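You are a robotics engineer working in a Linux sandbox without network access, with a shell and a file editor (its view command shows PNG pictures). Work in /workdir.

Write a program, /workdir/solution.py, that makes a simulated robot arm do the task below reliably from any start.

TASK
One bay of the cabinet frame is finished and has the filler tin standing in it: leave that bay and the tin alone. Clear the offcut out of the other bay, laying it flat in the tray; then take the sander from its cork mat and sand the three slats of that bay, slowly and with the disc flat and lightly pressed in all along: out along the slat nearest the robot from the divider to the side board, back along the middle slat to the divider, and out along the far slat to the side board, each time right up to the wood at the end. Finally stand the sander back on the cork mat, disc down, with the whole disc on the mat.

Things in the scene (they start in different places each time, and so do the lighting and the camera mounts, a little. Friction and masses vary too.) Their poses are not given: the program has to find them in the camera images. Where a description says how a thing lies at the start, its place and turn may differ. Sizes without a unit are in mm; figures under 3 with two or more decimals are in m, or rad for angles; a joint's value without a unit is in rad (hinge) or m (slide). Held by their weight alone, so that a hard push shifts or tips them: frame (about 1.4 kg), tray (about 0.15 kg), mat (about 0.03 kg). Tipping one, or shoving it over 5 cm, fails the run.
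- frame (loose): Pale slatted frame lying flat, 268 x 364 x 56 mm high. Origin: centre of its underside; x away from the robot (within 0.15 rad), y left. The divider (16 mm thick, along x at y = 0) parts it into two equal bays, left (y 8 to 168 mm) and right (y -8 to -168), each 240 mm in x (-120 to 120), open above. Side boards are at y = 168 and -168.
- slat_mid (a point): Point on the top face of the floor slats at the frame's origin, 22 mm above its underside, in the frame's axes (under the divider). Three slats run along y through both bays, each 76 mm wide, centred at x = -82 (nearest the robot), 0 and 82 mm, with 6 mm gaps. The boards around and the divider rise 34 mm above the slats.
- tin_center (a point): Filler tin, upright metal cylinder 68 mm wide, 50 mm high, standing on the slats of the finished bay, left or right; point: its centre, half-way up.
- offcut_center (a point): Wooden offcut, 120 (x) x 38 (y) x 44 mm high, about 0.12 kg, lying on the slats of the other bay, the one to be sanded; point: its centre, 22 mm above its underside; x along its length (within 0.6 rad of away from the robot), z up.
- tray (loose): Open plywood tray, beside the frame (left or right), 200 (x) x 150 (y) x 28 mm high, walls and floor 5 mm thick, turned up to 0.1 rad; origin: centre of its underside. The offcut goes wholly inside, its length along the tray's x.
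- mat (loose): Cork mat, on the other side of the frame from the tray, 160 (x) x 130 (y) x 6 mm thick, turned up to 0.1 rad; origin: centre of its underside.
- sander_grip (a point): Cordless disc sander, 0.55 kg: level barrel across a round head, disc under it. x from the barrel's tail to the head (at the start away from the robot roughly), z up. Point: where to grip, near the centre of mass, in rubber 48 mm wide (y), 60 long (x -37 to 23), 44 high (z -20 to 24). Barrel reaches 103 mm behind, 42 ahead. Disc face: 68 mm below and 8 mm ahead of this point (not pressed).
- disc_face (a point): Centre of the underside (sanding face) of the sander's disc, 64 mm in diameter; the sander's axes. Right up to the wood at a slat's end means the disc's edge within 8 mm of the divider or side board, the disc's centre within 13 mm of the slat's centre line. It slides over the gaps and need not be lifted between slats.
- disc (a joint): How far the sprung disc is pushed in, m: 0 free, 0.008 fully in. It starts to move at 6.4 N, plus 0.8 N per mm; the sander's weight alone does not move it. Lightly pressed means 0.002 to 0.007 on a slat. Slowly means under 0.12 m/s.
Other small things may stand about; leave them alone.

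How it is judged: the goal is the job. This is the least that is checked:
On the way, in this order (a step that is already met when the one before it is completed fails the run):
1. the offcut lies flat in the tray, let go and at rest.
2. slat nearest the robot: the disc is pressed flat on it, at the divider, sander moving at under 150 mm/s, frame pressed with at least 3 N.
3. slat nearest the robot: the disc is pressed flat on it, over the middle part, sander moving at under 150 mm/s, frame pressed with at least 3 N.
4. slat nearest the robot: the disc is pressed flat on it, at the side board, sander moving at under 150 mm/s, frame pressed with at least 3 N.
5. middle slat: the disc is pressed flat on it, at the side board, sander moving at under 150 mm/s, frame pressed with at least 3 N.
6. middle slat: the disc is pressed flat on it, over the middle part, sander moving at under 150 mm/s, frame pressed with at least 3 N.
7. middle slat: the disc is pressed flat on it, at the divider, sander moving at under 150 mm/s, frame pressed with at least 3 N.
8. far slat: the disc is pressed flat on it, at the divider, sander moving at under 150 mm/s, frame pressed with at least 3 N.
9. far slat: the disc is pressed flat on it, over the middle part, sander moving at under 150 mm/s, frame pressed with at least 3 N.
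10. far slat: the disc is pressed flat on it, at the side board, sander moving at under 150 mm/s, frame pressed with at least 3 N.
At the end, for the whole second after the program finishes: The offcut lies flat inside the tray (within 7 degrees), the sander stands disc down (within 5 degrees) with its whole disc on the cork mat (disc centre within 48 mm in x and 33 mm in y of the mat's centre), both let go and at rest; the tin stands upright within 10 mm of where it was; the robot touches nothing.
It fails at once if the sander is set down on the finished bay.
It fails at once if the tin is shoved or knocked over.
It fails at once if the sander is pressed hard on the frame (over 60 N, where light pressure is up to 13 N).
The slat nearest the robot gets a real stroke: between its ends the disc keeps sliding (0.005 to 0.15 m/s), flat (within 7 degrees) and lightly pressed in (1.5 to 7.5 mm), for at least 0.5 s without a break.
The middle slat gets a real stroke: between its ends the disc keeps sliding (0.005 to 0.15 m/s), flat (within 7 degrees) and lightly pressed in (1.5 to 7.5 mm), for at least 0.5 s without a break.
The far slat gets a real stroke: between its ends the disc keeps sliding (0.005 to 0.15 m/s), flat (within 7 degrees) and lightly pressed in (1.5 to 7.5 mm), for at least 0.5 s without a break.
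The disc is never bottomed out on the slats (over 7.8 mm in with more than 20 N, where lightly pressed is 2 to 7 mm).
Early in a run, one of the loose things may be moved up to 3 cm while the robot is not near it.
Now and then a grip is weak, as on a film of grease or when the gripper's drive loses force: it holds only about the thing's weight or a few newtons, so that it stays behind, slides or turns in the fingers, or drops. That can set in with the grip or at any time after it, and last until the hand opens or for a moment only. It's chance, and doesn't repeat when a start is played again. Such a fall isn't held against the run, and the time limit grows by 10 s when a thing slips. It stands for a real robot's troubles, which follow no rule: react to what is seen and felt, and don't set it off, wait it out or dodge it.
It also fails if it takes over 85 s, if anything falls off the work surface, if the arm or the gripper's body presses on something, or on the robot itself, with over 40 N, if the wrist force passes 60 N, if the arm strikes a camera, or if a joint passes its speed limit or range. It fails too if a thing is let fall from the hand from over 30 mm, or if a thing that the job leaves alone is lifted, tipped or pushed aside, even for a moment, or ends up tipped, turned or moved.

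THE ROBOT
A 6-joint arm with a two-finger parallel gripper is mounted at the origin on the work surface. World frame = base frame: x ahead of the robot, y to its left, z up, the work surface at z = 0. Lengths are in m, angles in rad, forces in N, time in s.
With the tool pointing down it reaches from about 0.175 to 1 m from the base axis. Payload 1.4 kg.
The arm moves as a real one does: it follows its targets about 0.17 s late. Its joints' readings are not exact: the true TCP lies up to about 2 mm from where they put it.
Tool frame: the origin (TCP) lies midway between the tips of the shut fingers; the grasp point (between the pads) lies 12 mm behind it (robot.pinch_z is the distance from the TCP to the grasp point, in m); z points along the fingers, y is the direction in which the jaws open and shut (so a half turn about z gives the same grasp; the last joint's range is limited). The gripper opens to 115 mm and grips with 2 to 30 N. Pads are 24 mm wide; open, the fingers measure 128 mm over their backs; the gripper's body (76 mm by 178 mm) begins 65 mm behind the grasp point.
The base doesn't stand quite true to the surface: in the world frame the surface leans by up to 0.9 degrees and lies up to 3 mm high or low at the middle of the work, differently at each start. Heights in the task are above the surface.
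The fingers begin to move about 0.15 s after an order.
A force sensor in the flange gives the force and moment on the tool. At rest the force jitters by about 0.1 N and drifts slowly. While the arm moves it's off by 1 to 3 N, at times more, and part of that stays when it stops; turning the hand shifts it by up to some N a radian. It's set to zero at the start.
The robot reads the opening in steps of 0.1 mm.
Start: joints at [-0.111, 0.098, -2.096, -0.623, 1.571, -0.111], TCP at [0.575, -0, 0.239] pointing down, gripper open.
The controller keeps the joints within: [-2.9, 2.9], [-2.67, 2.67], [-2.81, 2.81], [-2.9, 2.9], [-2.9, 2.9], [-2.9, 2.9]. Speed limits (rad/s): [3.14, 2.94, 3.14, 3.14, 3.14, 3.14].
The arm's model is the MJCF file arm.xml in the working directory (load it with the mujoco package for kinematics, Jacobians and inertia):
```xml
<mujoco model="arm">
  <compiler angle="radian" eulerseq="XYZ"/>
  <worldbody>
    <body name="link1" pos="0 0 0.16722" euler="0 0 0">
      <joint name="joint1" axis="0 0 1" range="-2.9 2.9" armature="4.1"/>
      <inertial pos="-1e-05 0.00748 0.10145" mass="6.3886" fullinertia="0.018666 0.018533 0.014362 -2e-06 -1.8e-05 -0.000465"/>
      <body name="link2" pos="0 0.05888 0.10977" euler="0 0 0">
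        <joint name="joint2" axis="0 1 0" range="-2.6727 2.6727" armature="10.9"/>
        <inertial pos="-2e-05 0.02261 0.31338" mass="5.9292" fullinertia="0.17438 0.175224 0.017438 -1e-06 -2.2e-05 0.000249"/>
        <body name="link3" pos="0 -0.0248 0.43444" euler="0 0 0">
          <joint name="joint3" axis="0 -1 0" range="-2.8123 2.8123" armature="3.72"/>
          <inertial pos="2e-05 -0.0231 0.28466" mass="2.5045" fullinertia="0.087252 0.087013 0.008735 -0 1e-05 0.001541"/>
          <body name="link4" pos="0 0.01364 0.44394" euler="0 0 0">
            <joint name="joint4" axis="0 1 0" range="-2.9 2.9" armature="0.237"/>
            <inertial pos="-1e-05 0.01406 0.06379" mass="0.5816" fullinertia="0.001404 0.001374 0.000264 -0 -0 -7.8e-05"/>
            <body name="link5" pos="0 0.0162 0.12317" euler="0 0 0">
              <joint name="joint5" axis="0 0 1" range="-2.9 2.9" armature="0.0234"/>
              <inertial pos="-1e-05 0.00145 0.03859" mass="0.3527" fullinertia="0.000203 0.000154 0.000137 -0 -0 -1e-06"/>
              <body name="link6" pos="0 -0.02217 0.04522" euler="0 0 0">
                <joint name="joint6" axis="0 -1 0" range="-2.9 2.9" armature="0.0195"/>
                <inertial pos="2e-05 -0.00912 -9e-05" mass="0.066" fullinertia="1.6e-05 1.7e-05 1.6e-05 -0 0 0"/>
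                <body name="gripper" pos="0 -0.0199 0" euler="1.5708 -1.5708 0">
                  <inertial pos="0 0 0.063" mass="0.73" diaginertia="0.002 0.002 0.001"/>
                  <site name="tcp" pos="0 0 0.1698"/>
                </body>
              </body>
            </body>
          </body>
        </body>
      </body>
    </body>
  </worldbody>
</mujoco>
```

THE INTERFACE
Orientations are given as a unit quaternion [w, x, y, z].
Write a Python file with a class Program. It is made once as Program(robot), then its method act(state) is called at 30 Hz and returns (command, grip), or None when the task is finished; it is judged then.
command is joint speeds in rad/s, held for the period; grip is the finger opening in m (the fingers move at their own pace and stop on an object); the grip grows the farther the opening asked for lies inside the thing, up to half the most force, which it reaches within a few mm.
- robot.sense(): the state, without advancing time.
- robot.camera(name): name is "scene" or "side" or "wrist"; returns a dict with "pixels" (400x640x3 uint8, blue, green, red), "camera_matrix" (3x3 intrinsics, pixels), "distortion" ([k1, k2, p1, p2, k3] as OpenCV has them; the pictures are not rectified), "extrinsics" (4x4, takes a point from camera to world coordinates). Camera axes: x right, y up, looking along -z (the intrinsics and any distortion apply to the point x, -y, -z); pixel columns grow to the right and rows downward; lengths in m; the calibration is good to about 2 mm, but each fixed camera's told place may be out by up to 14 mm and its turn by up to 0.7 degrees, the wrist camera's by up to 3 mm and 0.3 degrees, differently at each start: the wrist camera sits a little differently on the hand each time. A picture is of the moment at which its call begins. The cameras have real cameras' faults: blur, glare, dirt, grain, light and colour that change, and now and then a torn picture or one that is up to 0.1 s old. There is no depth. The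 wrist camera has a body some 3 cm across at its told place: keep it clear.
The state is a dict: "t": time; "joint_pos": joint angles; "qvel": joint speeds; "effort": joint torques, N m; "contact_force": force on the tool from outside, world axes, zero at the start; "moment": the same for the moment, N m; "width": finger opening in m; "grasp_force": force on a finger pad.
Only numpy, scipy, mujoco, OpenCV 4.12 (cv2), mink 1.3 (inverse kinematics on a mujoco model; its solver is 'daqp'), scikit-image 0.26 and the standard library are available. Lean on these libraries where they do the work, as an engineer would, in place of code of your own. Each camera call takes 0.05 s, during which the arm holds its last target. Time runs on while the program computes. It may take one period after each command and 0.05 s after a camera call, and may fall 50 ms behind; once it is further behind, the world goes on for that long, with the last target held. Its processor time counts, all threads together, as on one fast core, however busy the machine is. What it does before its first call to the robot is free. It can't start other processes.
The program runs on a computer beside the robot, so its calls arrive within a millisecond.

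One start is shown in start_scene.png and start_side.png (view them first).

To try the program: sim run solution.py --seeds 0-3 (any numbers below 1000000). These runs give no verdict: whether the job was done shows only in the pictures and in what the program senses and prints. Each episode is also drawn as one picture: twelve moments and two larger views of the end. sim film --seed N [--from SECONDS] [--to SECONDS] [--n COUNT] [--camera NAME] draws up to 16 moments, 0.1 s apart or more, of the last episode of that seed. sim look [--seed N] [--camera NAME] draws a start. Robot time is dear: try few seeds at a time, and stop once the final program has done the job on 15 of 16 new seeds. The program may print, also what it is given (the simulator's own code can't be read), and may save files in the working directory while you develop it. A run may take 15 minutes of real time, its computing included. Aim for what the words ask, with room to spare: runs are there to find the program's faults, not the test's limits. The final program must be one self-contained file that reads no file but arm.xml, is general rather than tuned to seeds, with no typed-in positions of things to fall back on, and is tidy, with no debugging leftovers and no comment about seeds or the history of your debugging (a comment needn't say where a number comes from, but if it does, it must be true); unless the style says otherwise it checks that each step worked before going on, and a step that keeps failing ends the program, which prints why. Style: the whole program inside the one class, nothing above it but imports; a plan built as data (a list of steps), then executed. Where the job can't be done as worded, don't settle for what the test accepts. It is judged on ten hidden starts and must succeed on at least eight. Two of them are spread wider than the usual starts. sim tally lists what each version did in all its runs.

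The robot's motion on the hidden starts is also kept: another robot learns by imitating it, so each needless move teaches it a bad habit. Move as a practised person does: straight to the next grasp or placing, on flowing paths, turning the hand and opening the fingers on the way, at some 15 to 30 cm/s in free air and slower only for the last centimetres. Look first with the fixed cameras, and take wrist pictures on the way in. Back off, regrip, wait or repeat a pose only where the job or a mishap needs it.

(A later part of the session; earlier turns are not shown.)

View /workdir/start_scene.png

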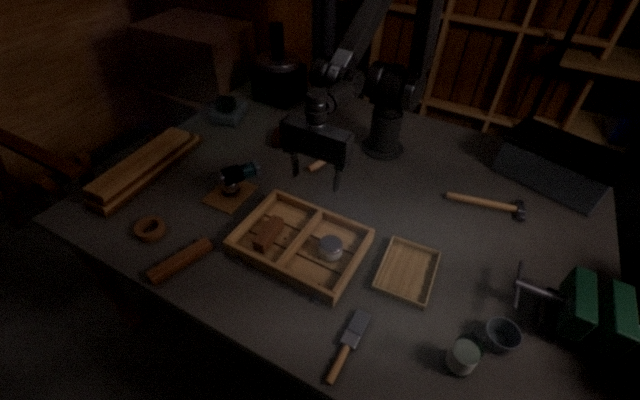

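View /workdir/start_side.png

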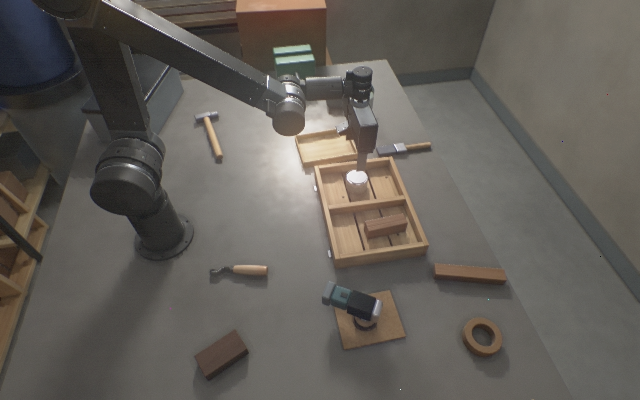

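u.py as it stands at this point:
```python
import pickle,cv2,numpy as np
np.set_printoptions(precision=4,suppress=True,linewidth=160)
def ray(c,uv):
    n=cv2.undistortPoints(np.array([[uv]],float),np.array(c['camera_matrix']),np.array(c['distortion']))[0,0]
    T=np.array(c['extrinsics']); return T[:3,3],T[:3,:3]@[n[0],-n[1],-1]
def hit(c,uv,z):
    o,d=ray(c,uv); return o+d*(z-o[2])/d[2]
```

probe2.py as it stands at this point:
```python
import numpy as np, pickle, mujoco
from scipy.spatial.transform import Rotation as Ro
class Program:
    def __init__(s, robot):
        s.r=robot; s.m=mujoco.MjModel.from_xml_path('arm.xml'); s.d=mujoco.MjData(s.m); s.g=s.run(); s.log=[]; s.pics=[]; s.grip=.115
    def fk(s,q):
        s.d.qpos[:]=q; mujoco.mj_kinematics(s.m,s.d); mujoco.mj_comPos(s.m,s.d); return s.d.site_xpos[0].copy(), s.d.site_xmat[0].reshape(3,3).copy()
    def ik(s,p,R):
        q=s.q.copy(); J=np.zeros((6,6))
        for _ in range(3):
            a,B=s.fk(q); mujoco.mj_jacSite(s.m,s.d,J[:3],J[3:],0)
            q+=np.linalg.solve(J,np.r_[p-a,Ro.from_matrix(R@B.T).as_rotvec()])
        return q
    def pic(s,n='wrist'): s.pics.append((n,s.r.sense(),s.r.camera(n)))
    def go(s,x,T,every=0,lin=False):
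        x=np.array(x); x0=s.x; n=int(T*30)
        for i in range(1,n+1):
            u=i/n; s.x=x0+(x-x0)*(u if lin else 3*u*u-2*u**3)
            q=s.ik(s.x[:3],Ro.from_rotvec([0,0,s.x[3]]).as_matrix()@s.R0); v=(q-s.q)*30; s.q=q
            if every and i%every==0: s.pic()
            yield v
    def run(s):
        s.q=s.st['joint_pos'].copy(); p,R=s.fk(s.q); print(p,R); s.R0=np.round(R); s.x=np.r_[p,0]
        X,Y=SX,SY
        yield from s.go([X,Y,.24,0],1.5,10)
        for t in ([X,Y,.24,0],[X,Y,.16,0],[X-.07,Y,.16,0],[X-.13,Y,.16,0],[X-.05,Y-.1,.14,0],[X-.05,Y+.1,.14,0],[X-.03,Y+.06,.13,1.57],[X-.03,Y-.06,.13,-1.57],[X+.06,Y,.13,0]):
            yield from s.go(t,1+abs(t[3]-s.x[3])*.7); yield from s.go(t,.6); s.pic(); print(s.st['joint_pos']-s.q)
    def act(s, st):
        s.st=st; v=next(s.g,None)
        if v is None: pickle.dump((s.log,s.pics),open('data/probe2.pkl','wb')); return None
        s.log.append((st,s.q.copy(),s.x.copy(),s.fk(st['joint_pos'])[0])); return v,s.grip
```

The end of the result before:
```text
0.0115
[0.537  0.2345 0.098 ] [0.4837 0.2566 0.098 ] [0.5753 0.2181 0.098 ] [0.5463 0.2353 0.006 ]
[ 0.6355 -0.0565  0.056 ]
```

```bash
cd /workdir; sed -i 's/SX,SY/.539,.236/' probe2.py; sim run probe2.py --seeds 1; python3 -c "
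from u import *
log,pics=pickle.load(open('data/probe2.pkl','rb'))
for st,q,x,p in log[:64]: print(round(st['t'],3),x[1].round(4),p[1].round(4),st['qvel'][0].round(3),st['contact_force'])
P=[p[2]['pixels'] for p in pics[-9:]]
cv2.imwrite('a.png',np.vstack([np.hstack(P[i:i+3]) for i in (0,3,6)]))
"
```

View /workdir/a.png

```text
seed 1: ran (22.15 s)
  peaks (forces smoothed over 0.04 s; joint_speed as a share of its limit): {'wrist_N': 0.72, 'joint_speed': 0.44}
  printed:
    [5.74215720e-01 8.76800878e-05 2.37301372e-01] [[ 9.99996897e-01 -3.04230776e-06 -2.49127212e-03]
     [-2.32744528e-06 -9.99999959e-01  2.86949613e-04]
     [-2.49127289e-03 -2.86942925e-04 -9.99996856e-01]]
    [ 1.39860077e-06 -6.68704038e-04  1.46635427e-03 -4.19034186e-04
      8.44687074e-06  2.52131234e-05]
    [ 2.41422185e-06 -1.57153262e-03  1.58328464e-03 -4.55025157e-04
      7.58391240e-06  2.65759054e-05]
    [-1.33759554e-04 -6.64376788e-05  1.71052428e-03 -4.47301441e-04
      7.68533085e-06  3.35678225e-06]
    [-1.36391619e-04 -1.05156633e-04  1.66445587e-03 -4.38671467e-04
      8.38193415e-06  5.79846608e-06]
    [ 6.08462348e-04 -1.49248784e-03  1.30797269e-03 -4.71741003e-04
     -4.87473067e-05 -1.65341687e-05]
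    [-8.37986149e-04 -1.66113320e-03  1.06154498e-03 -5.51401869e-04
     -4.69200651e-05 -1.45790944e-05]
    [ 8.10637414e-05 -6.95125079e-04  1.57215008e-03 -3.36525283e-04
     -4.54662897e-05  3.97999550e-05]
    [ 6.70873380e-05 -5.96875175e-04  1.47404780e-03 -4.56113186e-04
      8.90013926e-07 -1.48602851e-05]
    [-5.81542395e-05 -8.64290737e-04  1.31480815e-03 -5.63129063e-04
      9.15377899e-06  3.06488129e-05]
seed 1 drawn, picture: /workdir/pics/film_13_1.png
1 run
0.0 0.0004 0.0001 -0.0 [0. 0. 0.]
0.033 0.0014 0.0001 -0.001 [-0.0433 -0.0247  0.1269]
0.067 0.0031 0.0001 -0.002 [-0.0036  0.0363 -0.0004]
0.1 0.0053 0.0001 0.001 [ 0.1163  0.017  -0.006 ]
0.133 0.0082 0.0001 0.009 [-0.4633 -0.0445 -0.0299]
0.167 0.0116 0.0005 0.03 [-0.081   0.6114  0.6579]
0.2 0.0154 0.0013 0.054 [ 0.3245 -0.3659 -0.2139]
0.233 0.0198 0.0025 0.08 [ 0.6165 -0.5599 -0.4028]
0.267 0.0246 0.0044 0.109 [ 0.5428  0.2    -0.386 ]
0.3 0.0299 0.0068 0.136 [ 0.2464 -0.1307  0.2527]
0.383 0.0355 0.0148 0.171 [-0.3208 -0.6407 -0.4172]
0.417 0.0415 0.018 0.162 [-0.2078  0.679   0.3943]
0.45 0.0478 0.0211 0.168 [-0.0738 -0.1692  0.4057]
0.483 0.0544 0.0245 0.193 [0.7897 0.3929 0.296 ]
0.517 0.0613 0.0285 0.224 [-0.7811  0.0904  0.722 ]
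0.55 0.0684 0.0331 0.256 [0.6578 0.5623 0.6612]
0.583 0.0757 0.0383 0.286 [0.6477 1.1217 0.291 ]
0.617 0.0831 0.044 0.311 [-0.332   0.1443 -0.4438]
0.65 0.0907 0.0501 0.333 [ 0.4342  0.0111 -1.0423]
0.683 0.0985 0.0565 0.351 [ 0.0785  0.1728 -1.0744]
0.767 0.1063 0.0734 0.33 [ 0.613   1.4516 -0.4121]
0.8 0.1141 0.0791 0.29 [-0.1786 -0.4443  0.0041]
0.833 0.122 0.0845 0.282 [-0.2644 -0.382   0.2833]
0.867 0.1298 0.0899 0.301 [-0.0207 -0.1017 -0.7111]
0.9 0.1376 0.0958 0.328 [0.3288 0.0468 0.1698]
0.933 0.1453 0.1022 0.354 [-0.7996 -0.3753 -0.7011]
0.967 0.153 0.109 0.377 [ 0.8823 -0.1173 -0.1883]
1.0 0.1604 0.1162 0.392 [-0.0498 -0.9581  1.1727]
1.033 0.1677 0.1236 0.4 [-0.4547 -1.1441  1.4852]
1.067 0.1748 0.1311 0.405 [-0.8538 -0.4076 -0.0035]
1.15 0.1817 0.1495 0.35 [-1.0859  0.129  -1.6787]
1.183 0.1883 0.1556 0.298 [-0.998   0.3618 -0.3886]
1.217 0.1946 0.161 0.28 [0.1301 0.1076 0.1393]
1.25 0.2006 0.1662 0.284 [ 0.3402 -0.3036  0.3337]
1.283 0.2062 0.1717 0.296 [0.55   0.2439 0.5496]
1.317 0.2115 0.1774 0.306 [ 0.2061 -0.5448  1.2478]
1.35 0.2163 0.1833 0.311 [-0.0208 -0.2525  0.3095]
1.383 0.2207 0.1892 0.31 [1.2922 0.6211 0.7204]
1.417 0.2245 0.195 0.302 [ 0.8957  0.1442 -0.2774]
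1.45 0.2279 0.2007 0.289 [ 1.408   0.885  -0.5455]
1.533 0.2307 0.2133 0.218 [-0.1955  1.4446  0.3034]
1.567 0.233 0.2171 0.178 [ 0.098   0.7909 -0.5287]
1.6 0.2346 0.2203 0.154 [-0.1664  1.0549 -0.9011]
1.633 0.2357 0.2231 0.14 [-0.2918  0.6907 -0.3427]
1.667 0.236 0.2257 0.128 [-0.5493  0.6069 -0.3961]
1.7 0.236 0.2281 0.117 [-0.251  -0.3378 -0.274 ]
1.733 0.236 0.2302 0.1 [ 0.0368  0.6755 -0.1074]
1.767 0.236 0.2319 0.078 [-0.4048  0.3074 -0.1467]
1.8 0.236 0.2332 0.056 [-0.5403  0.6376  0.311 ]
1.833 0.236 0.2342 0.038 [-0.3872  0.0691  0.3873]
1.867 0.236 0.2348 0.026 [-0.3879  0.2324  0.6785]
1.9 0.236 0.2352 0.015 [ 0.4766 -0.1479  0.2285]
1.933 0.236 0.2354 0.007 [ 0.5179 -0.2027 -0.0149]
1.967 0.236 0.2355 0.005 [0.1664 0.1616 0.3666]
2.0 0.236 0.2356 0.003 [ 0.3214 -0.1332  0.4118]
2.033 0.236 0.2356 0.0 [0.4224 0.0235 0.3897]
2.067 0.236 0.2357 0.004 [ 0.051  -0.0676  0.2121]
2.1 0.236 0.2357 0.003 [ 0.3289 -0.08    0.4313]
2.133 0.236 0.2358 0.002 [ 0.027  -0.0519  0.201 ]
2.167 0.236 0.2358 0.005 [ 0.1827 -0.0587 -0.0839]
2.2 0.236 0.2359 0.003 [ 0.2074 -0.2463 -0.1475]
2.233 0.236 0.2359 0.003 [ 0.4134 -0.2623 -0.0717]
2.267 0.236 0.236 0.003 [ 0.344  -0.1786  0.114 ]
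2.3 0.236 0.236 0.003 [ 0.4122  0.1101 -0.0988]
```

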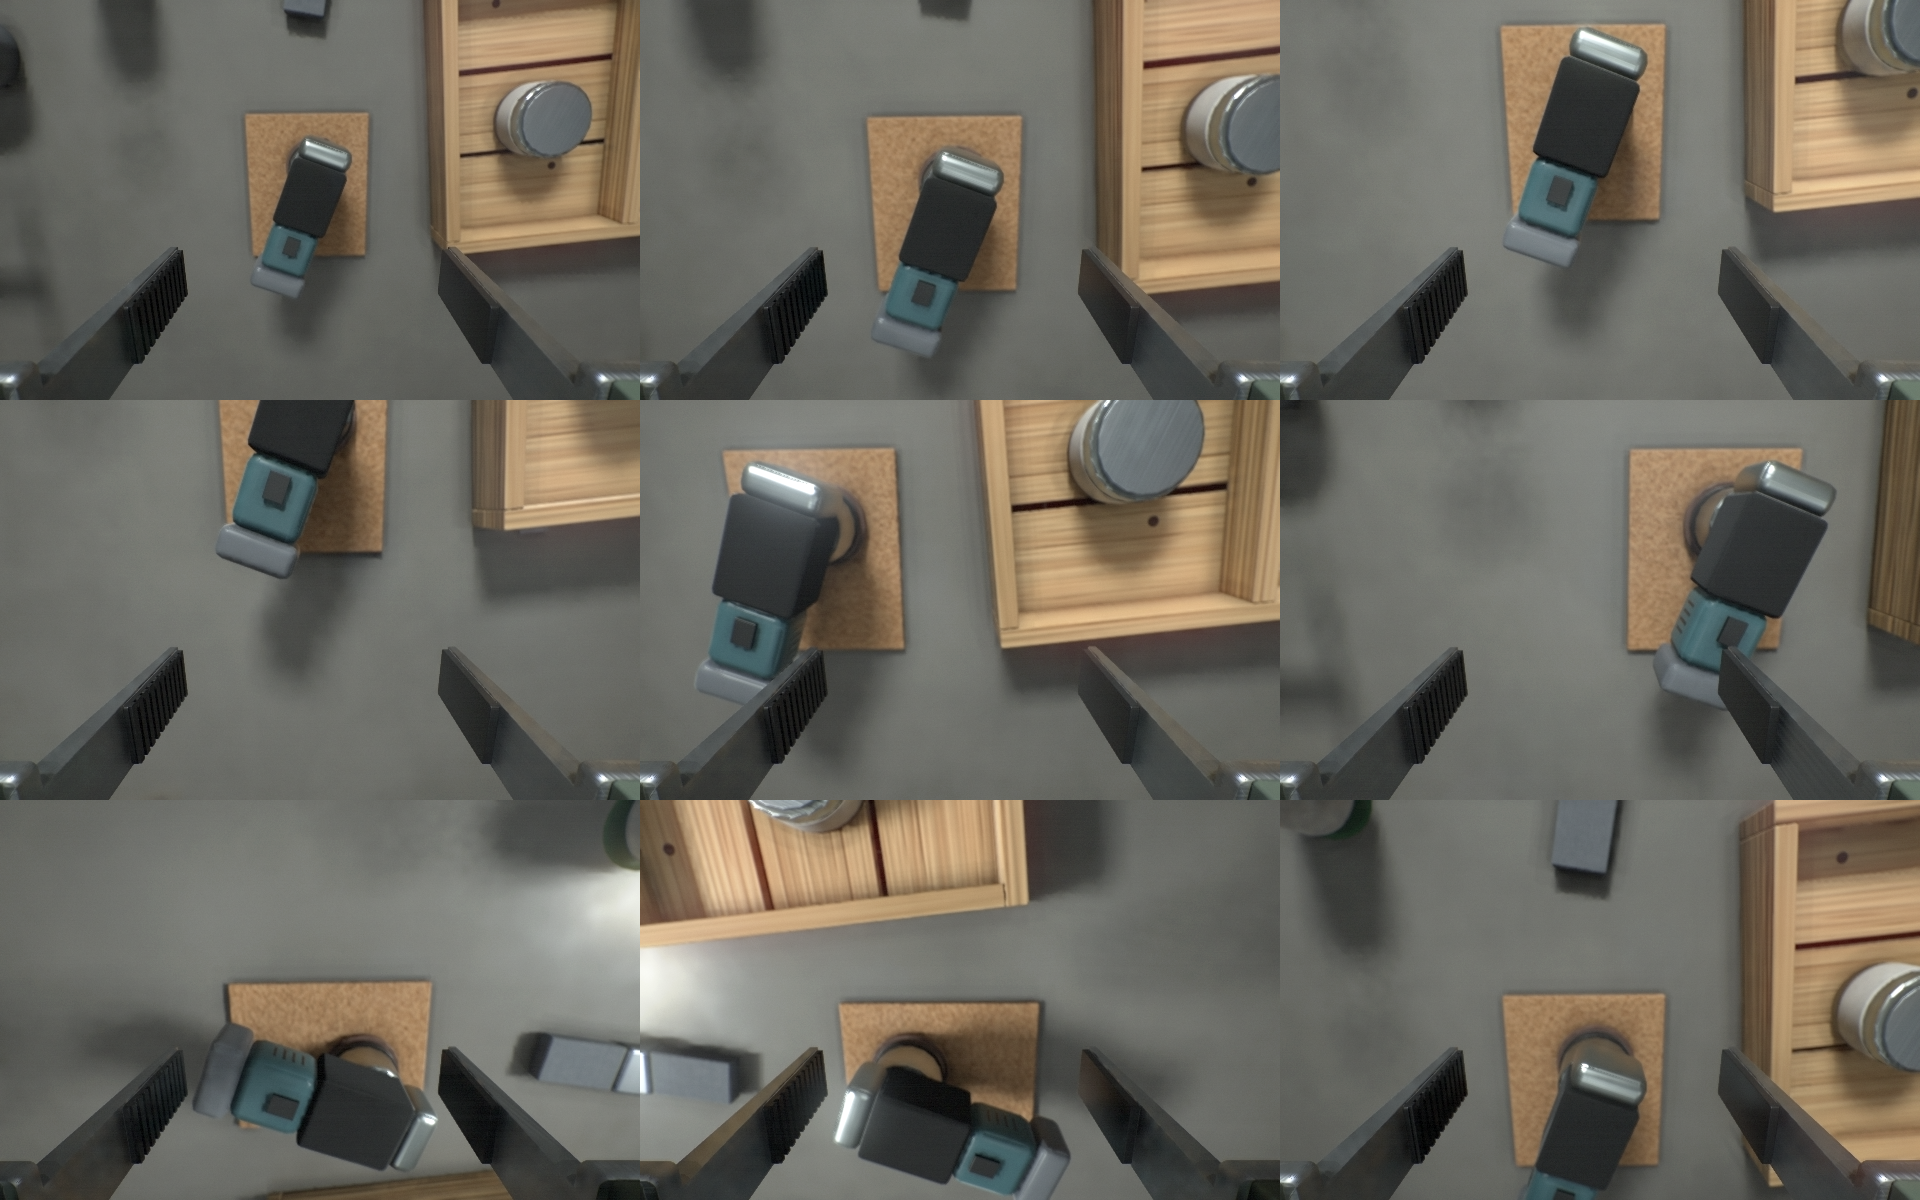

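```bash
cd /workdir; cat > vis.py <<'E'
import itertools
from types import SimpleNamespace

import cv2
import mujoco
import numpy as np
from scipy.spatial.transform import Rotation


class Program:
    # Shapes: boxes (x0, x1, y0, y1, z0, z1) in mm in each thing's own axes.
    BOXES = {
        "frame": [(-134, -120, -182, 182, 0, 56), (120, 134, -182, 182, 0, 56),
                  (-134, 134, -182, -168, 0, 56), (-134, 134, 168, 182, 0, 56),
                  (-134, 134, -8, 8, 0, 56), (-134, -44, -182, 182, 0, 22),
                  (-38, 38, -182, 182, 0, 22), (44, 134, -182, 182, 0, 22),
                  (-134, 134, -182, 182, 0, 12)],
        "tray": [(-100, -95, -75, 75, 0, 28), (95, 100, -75, 75, 0, 28),
                 (-100, 100, -75, -70, 0, 28), (-100, 100, 70, 75, 0, 28),
                 (-100, 100, -75, 75, 0, 5)],
        "mat": [(-80, 80, -65, 65, 0, 6)],
        "offcut": [(-60, 60, -19, 19, -22, 22)],
        "tin": [(-30, 30, -15, 15, -25, 25), (-15, 15, -30, 30, -25, 25), (-24, 24, -24, 24, -25, 25)],
        "sander": [(-37, 23, -24, 24, -20, 24), (23, 42, -21, 21, -17, 20),
                   (-82, -37, -21, 21, -17, 20), (-103, -82, -25, 25, -20, 17)],
    }
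    RINGS = {"tin": (0, 34, 25), "sander": (8, 32, -64)}
    # Colours: level patch (x0, x1, y0, y1, z), weights of (wood, red, teal, dark) on it and around it.
    PATCHES = {
        "frame": [((-127, 127, -175, 175, 50), (1, 0, 0, 0), (-1, 0, 0, 0))],
        "tray": [((-92, 92, -67, 67, 20), (1, 0, 0, 0), (-1, 0, 0, 0))],
        "mat": [((-73, 73, -58, 58, 6), (1, 0, 0, 0), (-1, 0, 0, 0))],
        "offcut": [((-54, 54, -13, 13, 18), (0, 1, 0, 0), (0, -1, 0, 0))],
        "tin": [((-20, 20, -20, 20, 25), (-1, 0, 0, 0), (1, 0, 0, 0))],
        "sander": [((-33, 19, -19, 19, 24), (-.3, 0, -.3, .7), (0, 0, 0, -.4)),
                   ((-77, -42, -16, 16, 20), (-.3, 0, .7, 0), (0, 0, -.4, 0))],
    }

    @staticmethod
    def pose(xyz=(0, 0, 0), yaw=0.0):
        T = np.eye(4)
        T[:2, :2] = [[np.cos(yaw), -np.sin(yaw)], [np.sin(yaw), np.cos(yaw)]]
        T[:3, 3] = xyz
        return T

    @staticmethod
    def apply(T, points):
        return np.asarray(points) @ T[:3, :3].T + T[:3, 3]

    @staticmethod
    def yaw(T):
        return np.arctan2(T[1, 0], T[0, 0])

    def build_shape(self, name):
        """Sample a thing's outer edges and coloured patches."""
        boxes = np.array(self.BOXES[name], float).reshape(-1, 3, 2) / 1000
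        spacing = np.ptp(boxes[:, 0]) / 20
        points, tangents = [], []
        for box, axis, i, j in itertools.product(boxes, range(3), (0, 1), (0, 1)):
            a, b = (axis + 1) % 3, (axis + 2) % 3
            count = int(np.ptp(box[axis]) / spacing)
            edge = np.zeros((count, 3))
            edge[:, axis] = np.linspace(*box[axis], count + 2)[1:-1]
            edge[:, a], edge[:, b] = box[a, i], box[b, j]
            for sign in (1, -1):  # no edge shows where another box adjoins
                probe = edge + sign * 0.0005 * (np.eye(3)[a] * (2 * i - 1) - np.eye(3)[b] * (2 * j - 1))
                inside = (probe[:, None] >= boxes[..., 0]) & (probe[:, None] <= boxes[..., 1])
                edge = edge[~inside.all(2).any(1)]
            points += list(edge)
            tangents += [np.eye(3)[axis]] * len(edge)
        if name in self.RINGS:
            x, radius, z = np.array(self.RINGS[name]) / 1000
            for angle in np.arange(0, 2 * np.pi, np.pi / 14):
                points.append([x + radius * np.cos(angle), radius * np.sin(angle), z])
                tangents.append([-np.sin(angle), np.cos(angle), 0])
        spots, weights = [], []
        rim = np.array([p for p in itertools.product(np.linspace(-1, 1, 6), repeat=2) if max(np.abs(p)) == 1])
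        for (x0, x1, y0, y1, z), inner, outer in self.PATCHES[name]:
            for margin, weight in ((0, inner), (24, outer)):
                xy = rim * [(x1 - x0) / 2 + margin, (y1 - y0) / 2 + margin] + [(x0 + x1) / 2, (y0 + y1) / 2]
                spots += [(x / 1000, y / 1000, z / 1000) for x, y in xy]
                weights += [np.array(weight) / len(rim)] * len(rim)
        return SimpleNamespace(boxes=boxes, points=np.array(points), tangents=np.array(tangents),
                               spots=np.array(spots), weights=np.array(weights, np.float32))

    def develop(self, camera, shot, hand, width):
        K = np.array(shot["camera_matrix"], float)
        if camera not in self.lenses:
            self.lenses[camera] = cv2.initUndistortRectifyMap(
                K, np.array(shot["distortion"], float), None, K, (640, 400), cv2.CV_16SC2)
        pixels = cv2.remap(shot["pixels"], *self.lenses[camera], cv2.INTER_LINEAR, borderMode=cv2.BORDER_REPLICATE)
        pixels = cv2.GaussianBlur(pixels.astype(np.float32), (0, 0), 0.7)
        level = float(np.median(pixels[100::8, 100:540:8])) + 2
        T = np.array(shot["extrinsics"], float) @ np.diag([1, -1, -1, 1])
        w = width / 2
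        hand_boxes = np.array([(-.015, .015, w - .002, w + .009, -.04, .002), (-.015, .015, -w - .009, .002 - w, -.04, .002),
                               (-.018, .018, w - .001, w + .014, -.08, -.03), (-.018, .018, -w - .014, .001 - w, -.08, -.03),
                               (-.02, .02, -.09, .09, -.17, -.085)]).reshape(-1, 3, 2)
        return SimpleNamespace(camera=camera, image=cv2.log(pixels / level + 0.25), eye=T[:3, 3],
                               P=K @ np.linalg.inv(T)[:3], hand=hand, hand_boxes=hand_boxes, maps=None)

    @staticmethod
    def project(view, points):
        h = points @ view.P[:, :3].T + view.P[:, 3]
        return h[..., :2] / np.maximum(h[..., 2:], 1e-3)

    def unhidden(self, view, points, name, T=None):
        """Which world points no known thing, nor the hand, hides from the camera."""
        solids = [(view.hand, view.hand_boxes)]
        solids += [(P, self.shapes[n].boxes) for n, P in self.poses.items() if n != name]
        if T is not None:
            solids.append((T, self.shapes[name].boxes))
        clear = np.ones(len(points), bool)
        for P, boxes in solids:
            start = ((points - P[:3, 3]) @ P[:3, :3]).T
            ray = ((view.eye - points) @ P[:3, :3]).T + 1e-9
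            a = (boxes[:, :, :1] + 0.0003 - start) / ray
            b = (boxes[:, :, 1:] - 0.0003 - start) / ray
            enter, leave = np.minimum(a, b).max(1), np.maximum(a, b).min(1)
            clear &= ~((enter < leave) & (leave > 0) & (enter < 1)).any(0)
        return clear

    def outline(self, view, name, T):
        """Visible edge points of a thing at pose T: world points, pixels, image normals."""
        shape = self.shapes[name]
        points = self.apply(T, shape.points)
        seen = self.unhidden(view, points, name, T)
        points = points[seen]
        uv = self.project(view, points)
        along = self.project(view, points + 0.001 * shape.tangents[seen] @ T[:3, :3].T) - uv
        along /= np.linalg.norm(along, axis=1, keepdims=True) + 1e-9
        return points, uv, along[:, ::-1] * [-1, 1]

    @staticmethod
    def feature_maps(view):
        """Maps of edge direction (doubled angle) and of colour (wood, red, teal, dark), and their scale."""
        if view.maps is None:
            scale = 0.5 if view.camera == "wrist" else 1.0
            image = cv2.pyrDown(view.image) if scale < 1 else view.image
            gx, gy = (cv2.Sobel(image, cv2.CV_32F, *d, scale=1 / 8) for d in ((1, 0), (0, 1)))
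            mean = np.full((1, 3), 1 / 3)
            xx, yy, xy = (cv2.transform(p, mean) for p in (gx * gx, gy * gy, gx * gy))
            energy = xx + yy
            energy += 0.04 ** 2 + 4 * float(np.median(energy[::5, ::5]))
            edges = cv2.GaussianBlur(cv2.merge([(xx - yy) / energy, 2 * xy / energy]), (0, 0), 0.8)
            b, g, r = cv2.split(cv2.blur(image, (3, 3)))
            warm, red = r - b, r - g
            sample = np.s_[len(g) // 4::4, ::4]
            bench = warm[sample] <= np.percentile(warm[sample], 40)
            warm -= np.median(warm[sample][bench])
            red -= np.median(red[sample][bench])
            colours = cv2.merge([np.clip(warm / 0.2 - 0.3, 0, 1), np.clip(red / 0.2, 0, 2),
                                 np.clip(-red / 0.15 - 0.2, 0, 1), np.clip(-g / 0.3, 0, 1)])
            view.maps = edges, colours, scale
        return view.maps

    def match(self, views, name, T, shifts):
        """How well the thing fits the pictures at pose T moved by each of the shifts."""
        shape, total = self.shapes[name], 0
        for view in views:
            edges, colours, scale = self.feature_maps(view)
            points, _, n = self.outline(view, name, T)
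            doubled = np.c_[n[:, 0] ** 2 - n[:, 1] ** 2, 2 * n[:, 0] * n[:, 1]] / max(len(n), len(shape.points) / 3)
            P = view.P * [[scale], [scale], [1]]
            moved = (P[:, :3] @ shifts.T).astype(np.float32)[:, :, None]
            for image, where, weights in ((edges, points[::2], 2 * doubled[::2]),
                                          (colours, self.apply(T, shape.spots), 0.5 * shape.weights)):
                if len(where):
                    h = moved + (P[:, :3] @ where.T + P[:, 3:]).astype(np.float32)[:, None]
                    found = cv2.remap(image, h[0] / h[2], h[1] / h[2], cv2.INTER_NEAREST)
                    total = total + found.reshape(len(shifts), -1) @ weights.astype(np.float32).ravel()
        return total / len(views)

    def search(self, views, name, T, reach, turn, step):
        """Best (score, pose) on a grid of level shifts (reach in x and y) and turns about pose T."""
        xs, ys = (step * np.arange(-round(r / step), round(r / step) + 1) for r in reach)
        shifts = np.stack(np.meshgrid(xs, ys, 0), -1).reshape(-1, 3)
        turn_step = 1.5 * step / np.abs(self.shapes[name].boxes).max()
        count = round(turn / turn_step)
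        best = -np.inf, T
        for angle in turn_step * np.arange(-count, count + 1):
            trial = self.pose(T[:3, 3], angle) @ self.pose(-T[:3, 3]) @ T
            scores = self.match(views, name, trial, shifts)
            if scores.max() > best[0]:
                best = scores.max(), self.pose(shifts[scores.argmax()]) @ trial
        return best

    def refine(self, views, name, T, spread):
        """Fit the thing's edges to the pictures', starting at T, which is good to `spread` (shift, turn).

        Returns the pose, the share of its visible edge points that found an edge, and their number."""
        def moved(delta):
            M = T.copy()
            M[:3, :3] = Rotation.from_rotvec(delta[3:]).as_matrix() @ T[:3, :3]
            M[:3, 3] += delta[:3]
            return M

        delta, prior = np.zeros(6), np.diag(1 / np.square(spread))
        across = np.arange(-7, 7.1, 0.5)
        offsets = across[1:-1]
        for widths in ((3, 2.5, 2, 2), (1.5, 1.2, 1, 1, 1)):
            M, slopes, rows = moved(delta), [], []
            for view in views:
                points, uv, n = self.outline(view, name, M)
                inside = ((uv > 5) & (uv < [634, 394])).all(1)
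                points, uv, n = points[inside], uv[inside], n[inside]
                if not len(uv):
                    continue
                profile = 0
                for slide in (-2, 0, 2):
                    grid = (uv + slide * n[:, ::-1] * [-1, 1])[:, None] + across[:, None] * n[:, None]
                    profile = profile + cv2.remap(view.image, grid.astype(np.float32), None, cv2.INTER_LINEAR,
                                                  borderMode=cv2.BORDER_REPLICATE) / 3
                profile = np.exp(profile)
                slopes.append(np.linalg.norm((profile[:, 2:] - profile[:, :-2]) / profile.mean(1, keepdims=True), axis=2))
                push = ((self.project(view, points + 1e-4 * np.eye(3)[:, None]) - uv) * n).sum(2).T / 1e-4
                rows.append(np.c_[push, np.cross(points - M[:3, 3], push)])
            if not rows:
                return T, 0.0, 0
            strength, J, start = np.vstack(slopes) ** 3, np.vstack(rows), delta.copy()
            strength /= strength.max(1, keepdims=True) + 0.05 ** 3
            for width in widths:
                expected = J @ (delta - start)
                pull = strength * np.exp(-0.5 * ((offsets - expected[:, None]) / width) ** 2)
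                mass = pull.sum(1) + 1e-9
                weight = mass / (mass + 0.4)
                target = pull @ offsets / mass + J @ start
                delta = np.linalg.solve(J.T * weight @ J / 4 + prior, J.T @ (weight * target) / 4)
        good = (weight > 0.4) & (np.abs(target - J @ delta) < 0.6)
        return moved(delta), good.mean(), good.sum()
E
cat >> u.py <<'E'
import mujoco,time
_m=mujoco.MjModel.from_xml_path('arm.xml');_d=mujoco.MjData(_m)
cv2.setNumThreads(1)
def fk(q):
    _d.qpos[:]=q;mujoco.mj_kinematics(_m,_d);T=np.eye(4);T[:3,3]=_d.site_xpos[0];T[:3,:3]=_d.site_xmat[0].reshape(3,3);return T
def draw(p,v,poses,z=1,crop=None):
    im=np.clip((np.exp(v.image)-.25)*100,0,255).astype(np.uint8);im=cv2.resize(im,None,fx=z,fy=z,interpolation=cv2.INTER_CUBIC)
    for n,T in poses.items():
        for u in p.outline(v,n,T)[1]:
            if abs(u).max()<2000: cv2.circle(im,tuple(int(a) for a in ((u+.5)*z-.5)*16),14,{'offcut':(255,255,0),'sander':(0,0,255),'mat':(255,0,0)}.get(n,(0,255,0)),-1,cv2.LINE_AA,4)
    return im
from scipy.spatial.transform import Rotation
def six(T): return np.r_[T[:3,3]*1000,np.degrees(Rotation.from_matrix(T[:3,:3]).as_euler('XYZ'))].round(2)
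E
cat > t1.py <<'E'
from u import *
from vis import Program
p=Program();p.lenses={};p.shapes={n:p.build_shape(n) for n in p.BOXES};print({n:len(s.points) for n,s in p.shapes.items()})
log,pics=pickle.load(open('data/probe2.pkl','rb'))
V=[p.develop(n,c,fk(st['joint_pos']),st['width']) for n,st,c in pics[-9:]]
for n,st,c in pics: print(six(np.linalg.inv(fk(st['joint_pos']))@c['extrinsics']))
p.poses={}
S=[.01,.01,.005,.01,.01,.1]
t=time.time();s,T=p.search(V[:1],'sander',p.pose((.53,.23,.074)),(.04,.04),.8,.004);print(s,six(T),time.time()-t)
T=p.refine(V[:2],'sander',T,S)[0]
T,g,n=p.refine(V,'sander',T,S);print(six(T),g,n);p.poses['sander']=T
for v in V: t=time.time();a,g,n=p.refine([v],'sander',T,S);print(six(a),g,n,time.time()-t)
s,M=p.search(V[:1],'mat',p.pose((.53,.23,0)),(.04,.04),.15,.004)
M=p.refine(V,'mat',M,S)[0];p.poses['mat']=M;print(s,six(M))
for v in V: a,g,n=p.refine([v],'mat',M,S);print(six(a),g,n)
P=[]
for v in V:
    im=draw(p,v,p.poses,2);c=(p.project(v,p.apply(T,[-.025,0,0]))*2).astype(int);x=np.clip(c[0]-300,0,680);y=np.clip(c[1]-280,0,240);P.append(im[y:y+560,x:x+600])
cv2.imwrite('a.png',np.vstack([np.hstack(P[i:i+3]) for i in (0,3,6)]))
E
OMP_NUM_THREADS=1 python3 t1.py
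```

View /workdir/a.png

```text
{'frame': 642, 'tray': 296, 'mat': 144, 'offcut': 132, 'tin': 380, 'sander': 211}
[  73.87    0.61 -149.68  179.94   15.76  -89.99]
[  73.87    0.61 -149.68  179.94   15.76  -89.99]
[  73.87    0.61 -149.68  179.94   15.76  -89.99]
[  73.87    0.61 -149.68  179.94   15.76  -89.99]
[  73.87    0.61 -149.68  179.94   15.76  -89.99]
[  73.87    0.61 -149.69  179.94   15.76  -89.99]
[  73.87    0.61 -149.68  179.94   15.76  -89.99]
[  73.87    0.61 -149.68  179.94   15.76  -89.99]
[  73.87    0.61 -149.69  179.94   15.76  -89.99]
[  73.87    0.61 -149.68  179.94   15.76  -89.99]
[  73.87    0.61 -149.68  179.94   15.76  -89.99]
[  73.87    0.61 -149.68  179.94   15.76  -89.99]
[  73.87    0.61 -149.68  179.94   15.76  -89.99]
1.1549112 [542.   242.    74.    -0.     0.   -20.03] 0.0160062313079834
[539.15 240.49  71.14  -0.59   0.22 -20.81] 0.4370208105147864 399
[535.98 240.97  64.99  -0.63   0.14 -21.68] 0.680672268907563 81 0.0016851425170898438
[536.71 240.74  68.13  -0.59   0.07 -21.63] 0.5726495726495726 67 0.001697540283203125
[537.62 240.98  66.93  -0.61   0.1  -21.35] 0.6883116883116883 53 0.0015006065368652344
[538.85 240.7   67.58  -0.57   0.07 -21.31] 0.5595238095238095 47 0.0015194416046142578
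[539.21 242.51  68.27  -0.67   0.29 -20.13] 0.36936936936936937 41 0.0017247200012207031
[538.95 239.23  67.57  -0.93   0.21 -18.86] 0.4824561403508772 55 0.0017154216766357422
[538.42 235.07  65.87  -0.72  -0.06 -19.03] 0.5166666666666667 62 0.0017604827880859375
[542.02 240.43  71.73  -0.32  -0.02 -23.01] 0.5229357798165137 57 0.0016543865203857422
[538.48 240.53  69.61  -0.52   0.12 -18.95] 0.573170731707317 47 0.0014879703521728516
1.1135732 [522.16 246.53  -2.32  -0.42   0.06   0.55]
[521.84 246.63  -4.16  -0.47   0.15   0.47] 0.9875 79
[522.05 246.56  -3.76  -0.5    0.22   0.44] 0.9873417721518988 78
[522.39 246.79  -3.81  -0.48   0.14   0.41] 0.96875 62
[522.29 247.04  -4.55  -0.43   0.07   0.58] 1.0 34
[522.15 247.98  -3.29  -0.49   0.16   0.27] 0.9850746268656716 66
[522.57 245.2   -3.65  -0.32   0.13   0.61] 0.9848484848484849 65
[521.4  242.35  -2.53  -0.5    0.06   0.62] 0.8793103448275862 51
[524.55 247.2   -2.83  -0.28   0.07   0.32] 0.578125 37
[521.35 246.31  -3.34  -0.43   0.35   0.53] 0.8974358974358975 70
```

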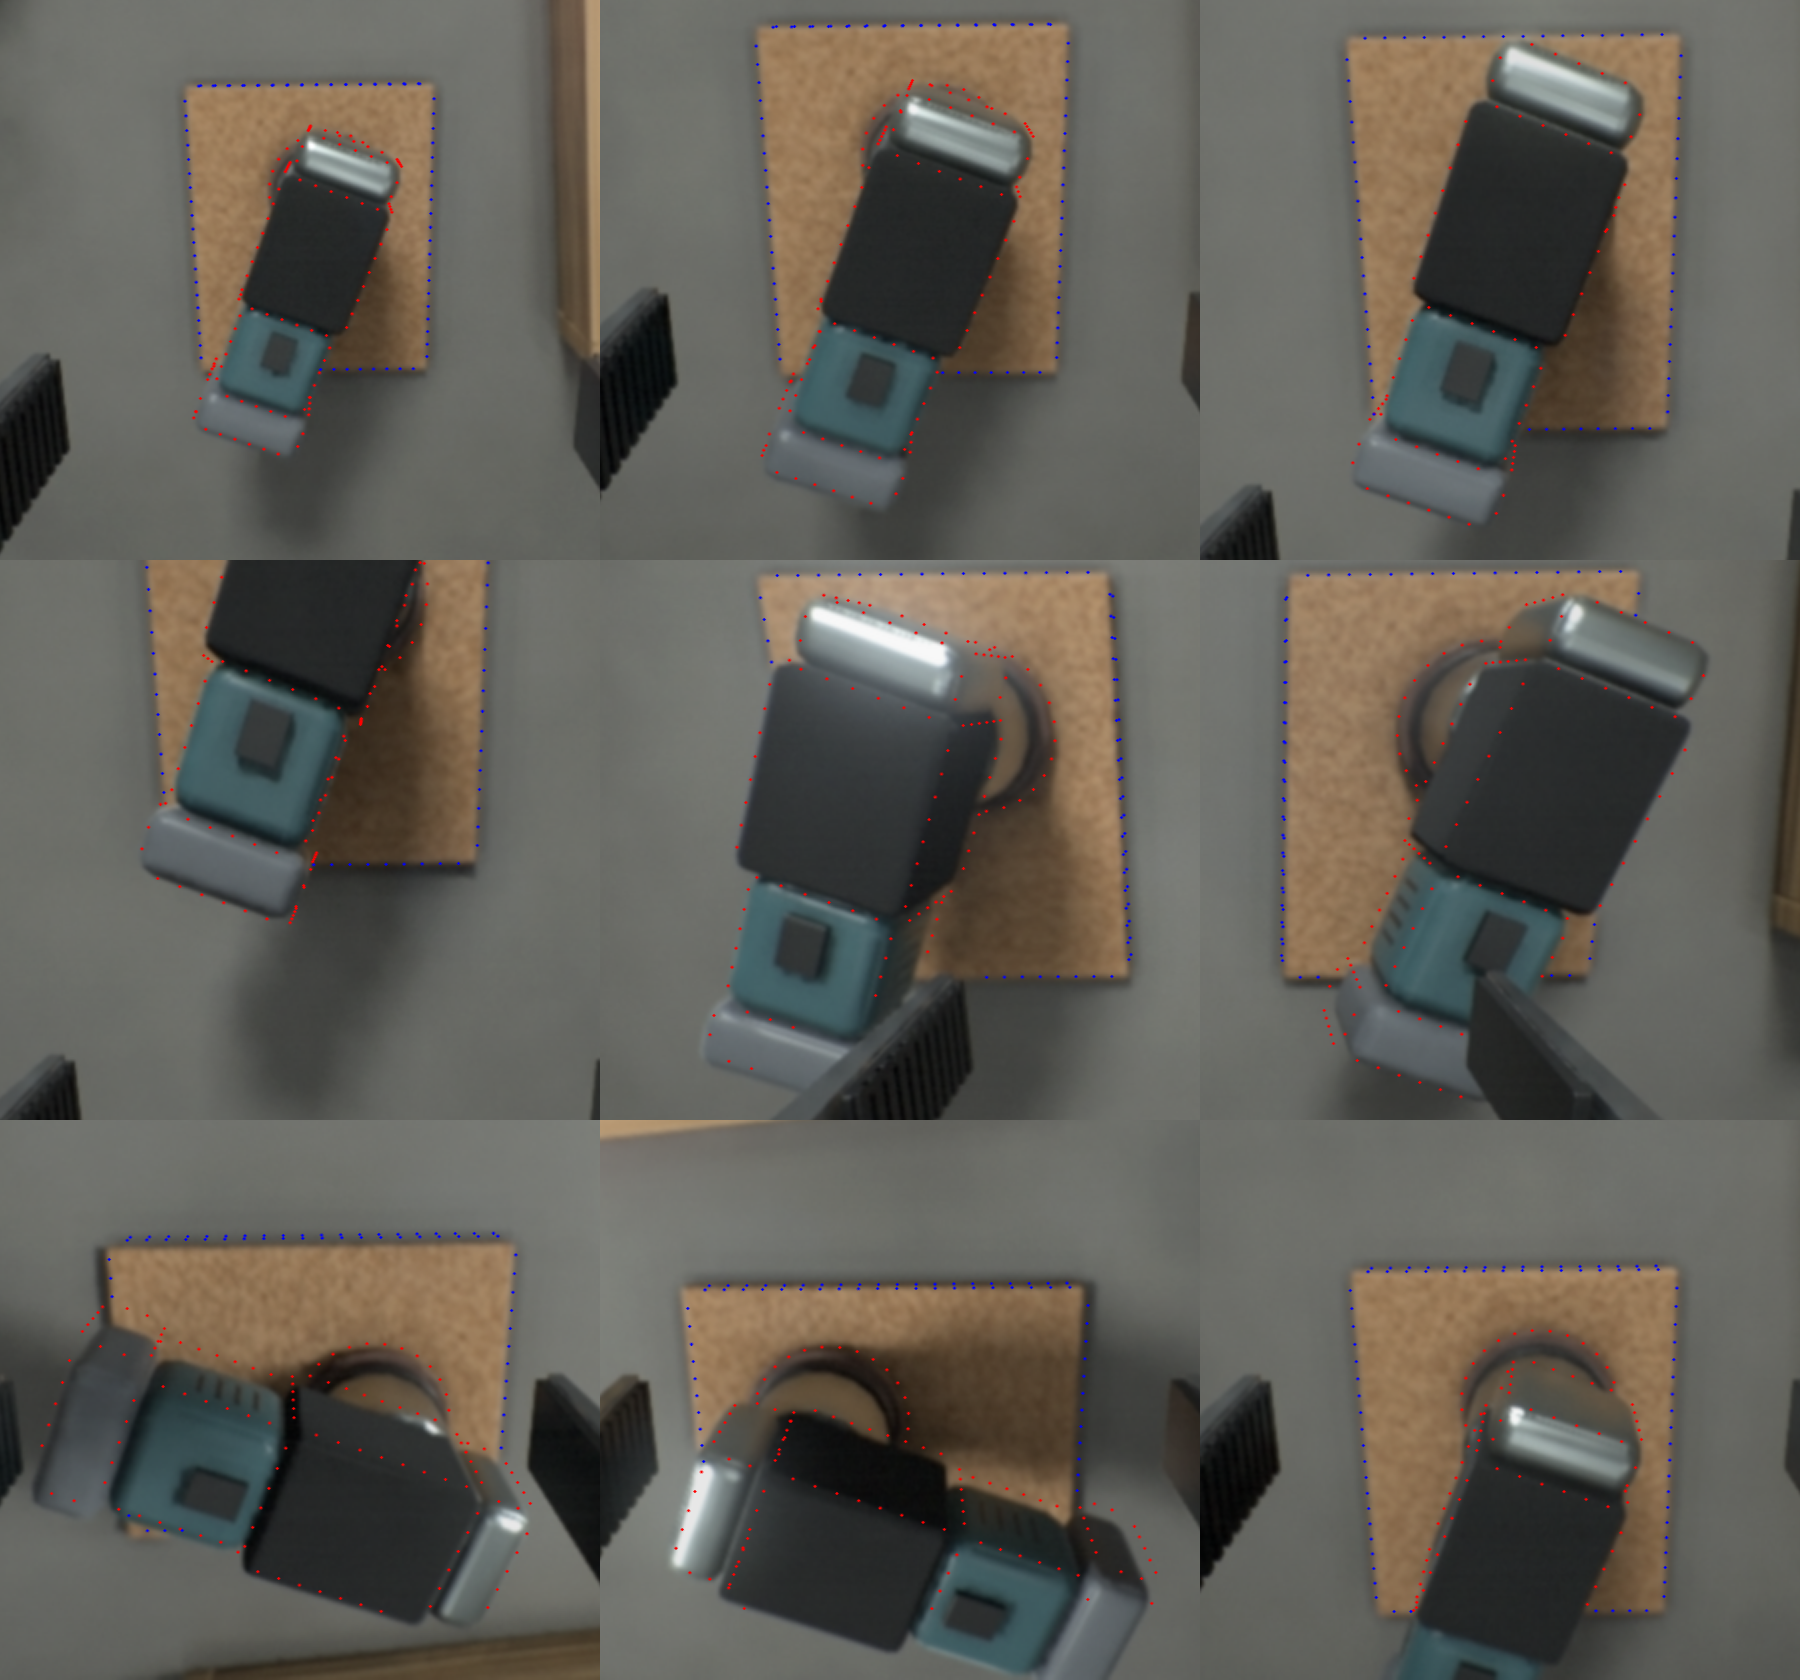

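```bash
cd /workdir; cat > t2.py <<'E'
exec(open('t1.py').read().split("P=[]")[0].replace('print(','(lambda *a:0)('))
from scipy.optimize import least_squares
def D(x):
    A=np.eye(4);A[:3,:3]=Rotation.from_rotvec(x[3:]).as_matrix();A[:3,3]=x[:3];return A
# align each view on the mat
M0=p.refine(V[:3],'mat',M,S)[0]
for v in V:
    a=p.search([v],'mat',M0,(.008,.008),0,.001)[1]
    for _ in range(2): a=p.refine([v],'mat',a,[.01,.01,.005,1e-4,1e-4,.01])[0]
    C=a@np.linalg.inv(M0); v.P=v.P@C; v.eye=p.apply(np.linalg.inv(C),v.eye)
T[2,3]=M0[2,3]+.074
def mk(x):
    p.BOXES['sander']=[(x[0],x[1],-x[2],x[2],x[3],x[4]),(x[1],x[5],-x[6],x[6],x[7],x[8]),(x[9],x[0],-x[10],x[10],x[11],x[12]),(x[13],x[9],-x[14],x[14],x[15],x[16])]
    p.RINGS['sander']=(8,x[17],x[18]);p.shapes['sander']=p.build_shape('sander')
def sc(x,T):
    mk(x);s=[]
    for v in V:
        _,uv,n=p.outline(v,'sander',T);g=(uv[:,None]+np.array([-1,1])[:,None]*n[:,None]).astype(np.float32)
        a=cv2.remap(v.image,g,None,cv2.INTER_LINEAR,borderMode=1);s+=list(np.sqrt(np.linalg.norm(a[:,0]-a[:,1],axis=1)))
    return np.mean(s)
x=np.array([-36.5,22.5,23.5,-19,23, 41,21,-15,19, -83,20,-14,19,-102,24,-16,16,32,-65.])
for it in range(4):
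    mk(x);T,g,n=p.refine(V,'sander',T,[.01,.01,1e-5,.001,.001,.1]);print(six(T),g,x)
    for i in range(len(x)):
        ds=np.arange(-2,2.1,.5);x[i]+=ds[np.argmax([sc(x+d*np.eye(len(x))[i],T) for d in ds])]
mk(x);print(p.BOXES['sander'],p.RINGS)
for v in V: a,g,n=p.refine([v],'sander',T,S);print(six(a),g,n)
P=[]
for v in V[1:2]+V[4:]:
    im=draw(p,v,{'sander':T},2);c=(p.project(v,p.apply(T,[-.025,0,0]))*2).astype(int);x=np.clip(c[0]-250,0,780);y=np.clip(c[1]-260,0,280);P.append(im[y:y+520,x:x+500])
cv2.imwrite('a.png',np.vstack([np.hstack(P[i:i+3]) for i in (0,3)]))
E
OMP_NUM_THREADS=1 python3 t2.py
```

View /workdir/a.png

```text
[538.98 240.58  70.22  -0.57   0.23 -21.22] 0.48226164079822614 [ -36.5   22.5   23.5  -19.    23.    41.    21.   -15.    19.   -83.    20.   -14.    19.  -102.    24.   -16.    16.    32.   -65. ]
[538.96 240.81  70.22  -0.57   0.21 -20.67] 0.5259165613147914 [ -38.    24.5   23.5  -18.    22.    41.5   19.5  -16.5   18.5  -81.5   20.5  -13.    18.5 -102.5   22.5  -18.    17.5   32.   -67. ]
[538.9  240.83  70.22  -0.57   0.22 -20.61] 0.5750332005312085 [ -38.    26.5   23.5  -18.5   22.    42.    19.5  -16.5   18.5  -82.    21.   -12.5   18.5 -102.5   21.5  -18.5   16.5   30.   -69. ]
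[538.65 240.81  70.22  -0.56   0.22 -20.72] 0.6002728512960437 [ -38.    28.    23.5  -18.5   22.    42.    19.5  -15.5   19.   -81.    21.   -12.    19.  -102.5   21.5  -19.    16.5   28.   -71. ]
[(np.float64(-38.0), np.float64(28.0), np.float64(-23.5), np.float64(23.5), np.float64(-18.0), np.float64(21.5)), (np.float64(28.0), np.float64(42.0), np.float64(-19.5), np.float64(19.5), np.float64(-17.0), np.float64(18.5)), (np.float64(-81.0), np.float64(-38.0), np.float64(-21.0), np.float64(21.0), np.float64(-12.0), np.float64(19.0)), (np.float64(-102.5), np.float64(-81.0), np.float64(-21.5), np.float64(21.5), np.float64(-19.0), np.float64(16.0))] {'tin': (0, 34, 25), 'sander': (8, np.float64(26.0), np.float64(-73.0))}
[538.19 241.08  70.79  -0.48   0.2  -20.69] 0.6326530612244898 62
[539.71 240.63  73.81  -0.41   0.35 -20.51] 0.6947368421052632 66
[538.47 240.63  72.53  -0.49   0.3  -20.43] 0.8524590163934426 52
[538.98 240.36  72.03  -0.49   0.19 -20.78] 0.65625 42
[538.23 240.75  70.89  -0.53   0.55 -19.95] 0.5909090909090909 52
[538.82 241.53  71.89  -0.75   0.1  -20.88] 0.7333333333333333 66
[539.   241.19  69.59  -0.43   0.07 -20.64] 0.6907216494845361 67
[538.23 239.91  71.78  -0.56   0.24 -20.74] 0.7368421052631579 56
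[540.38 240.64  72.82  -0.49   0.14 -20.08] 0.6875 44
```

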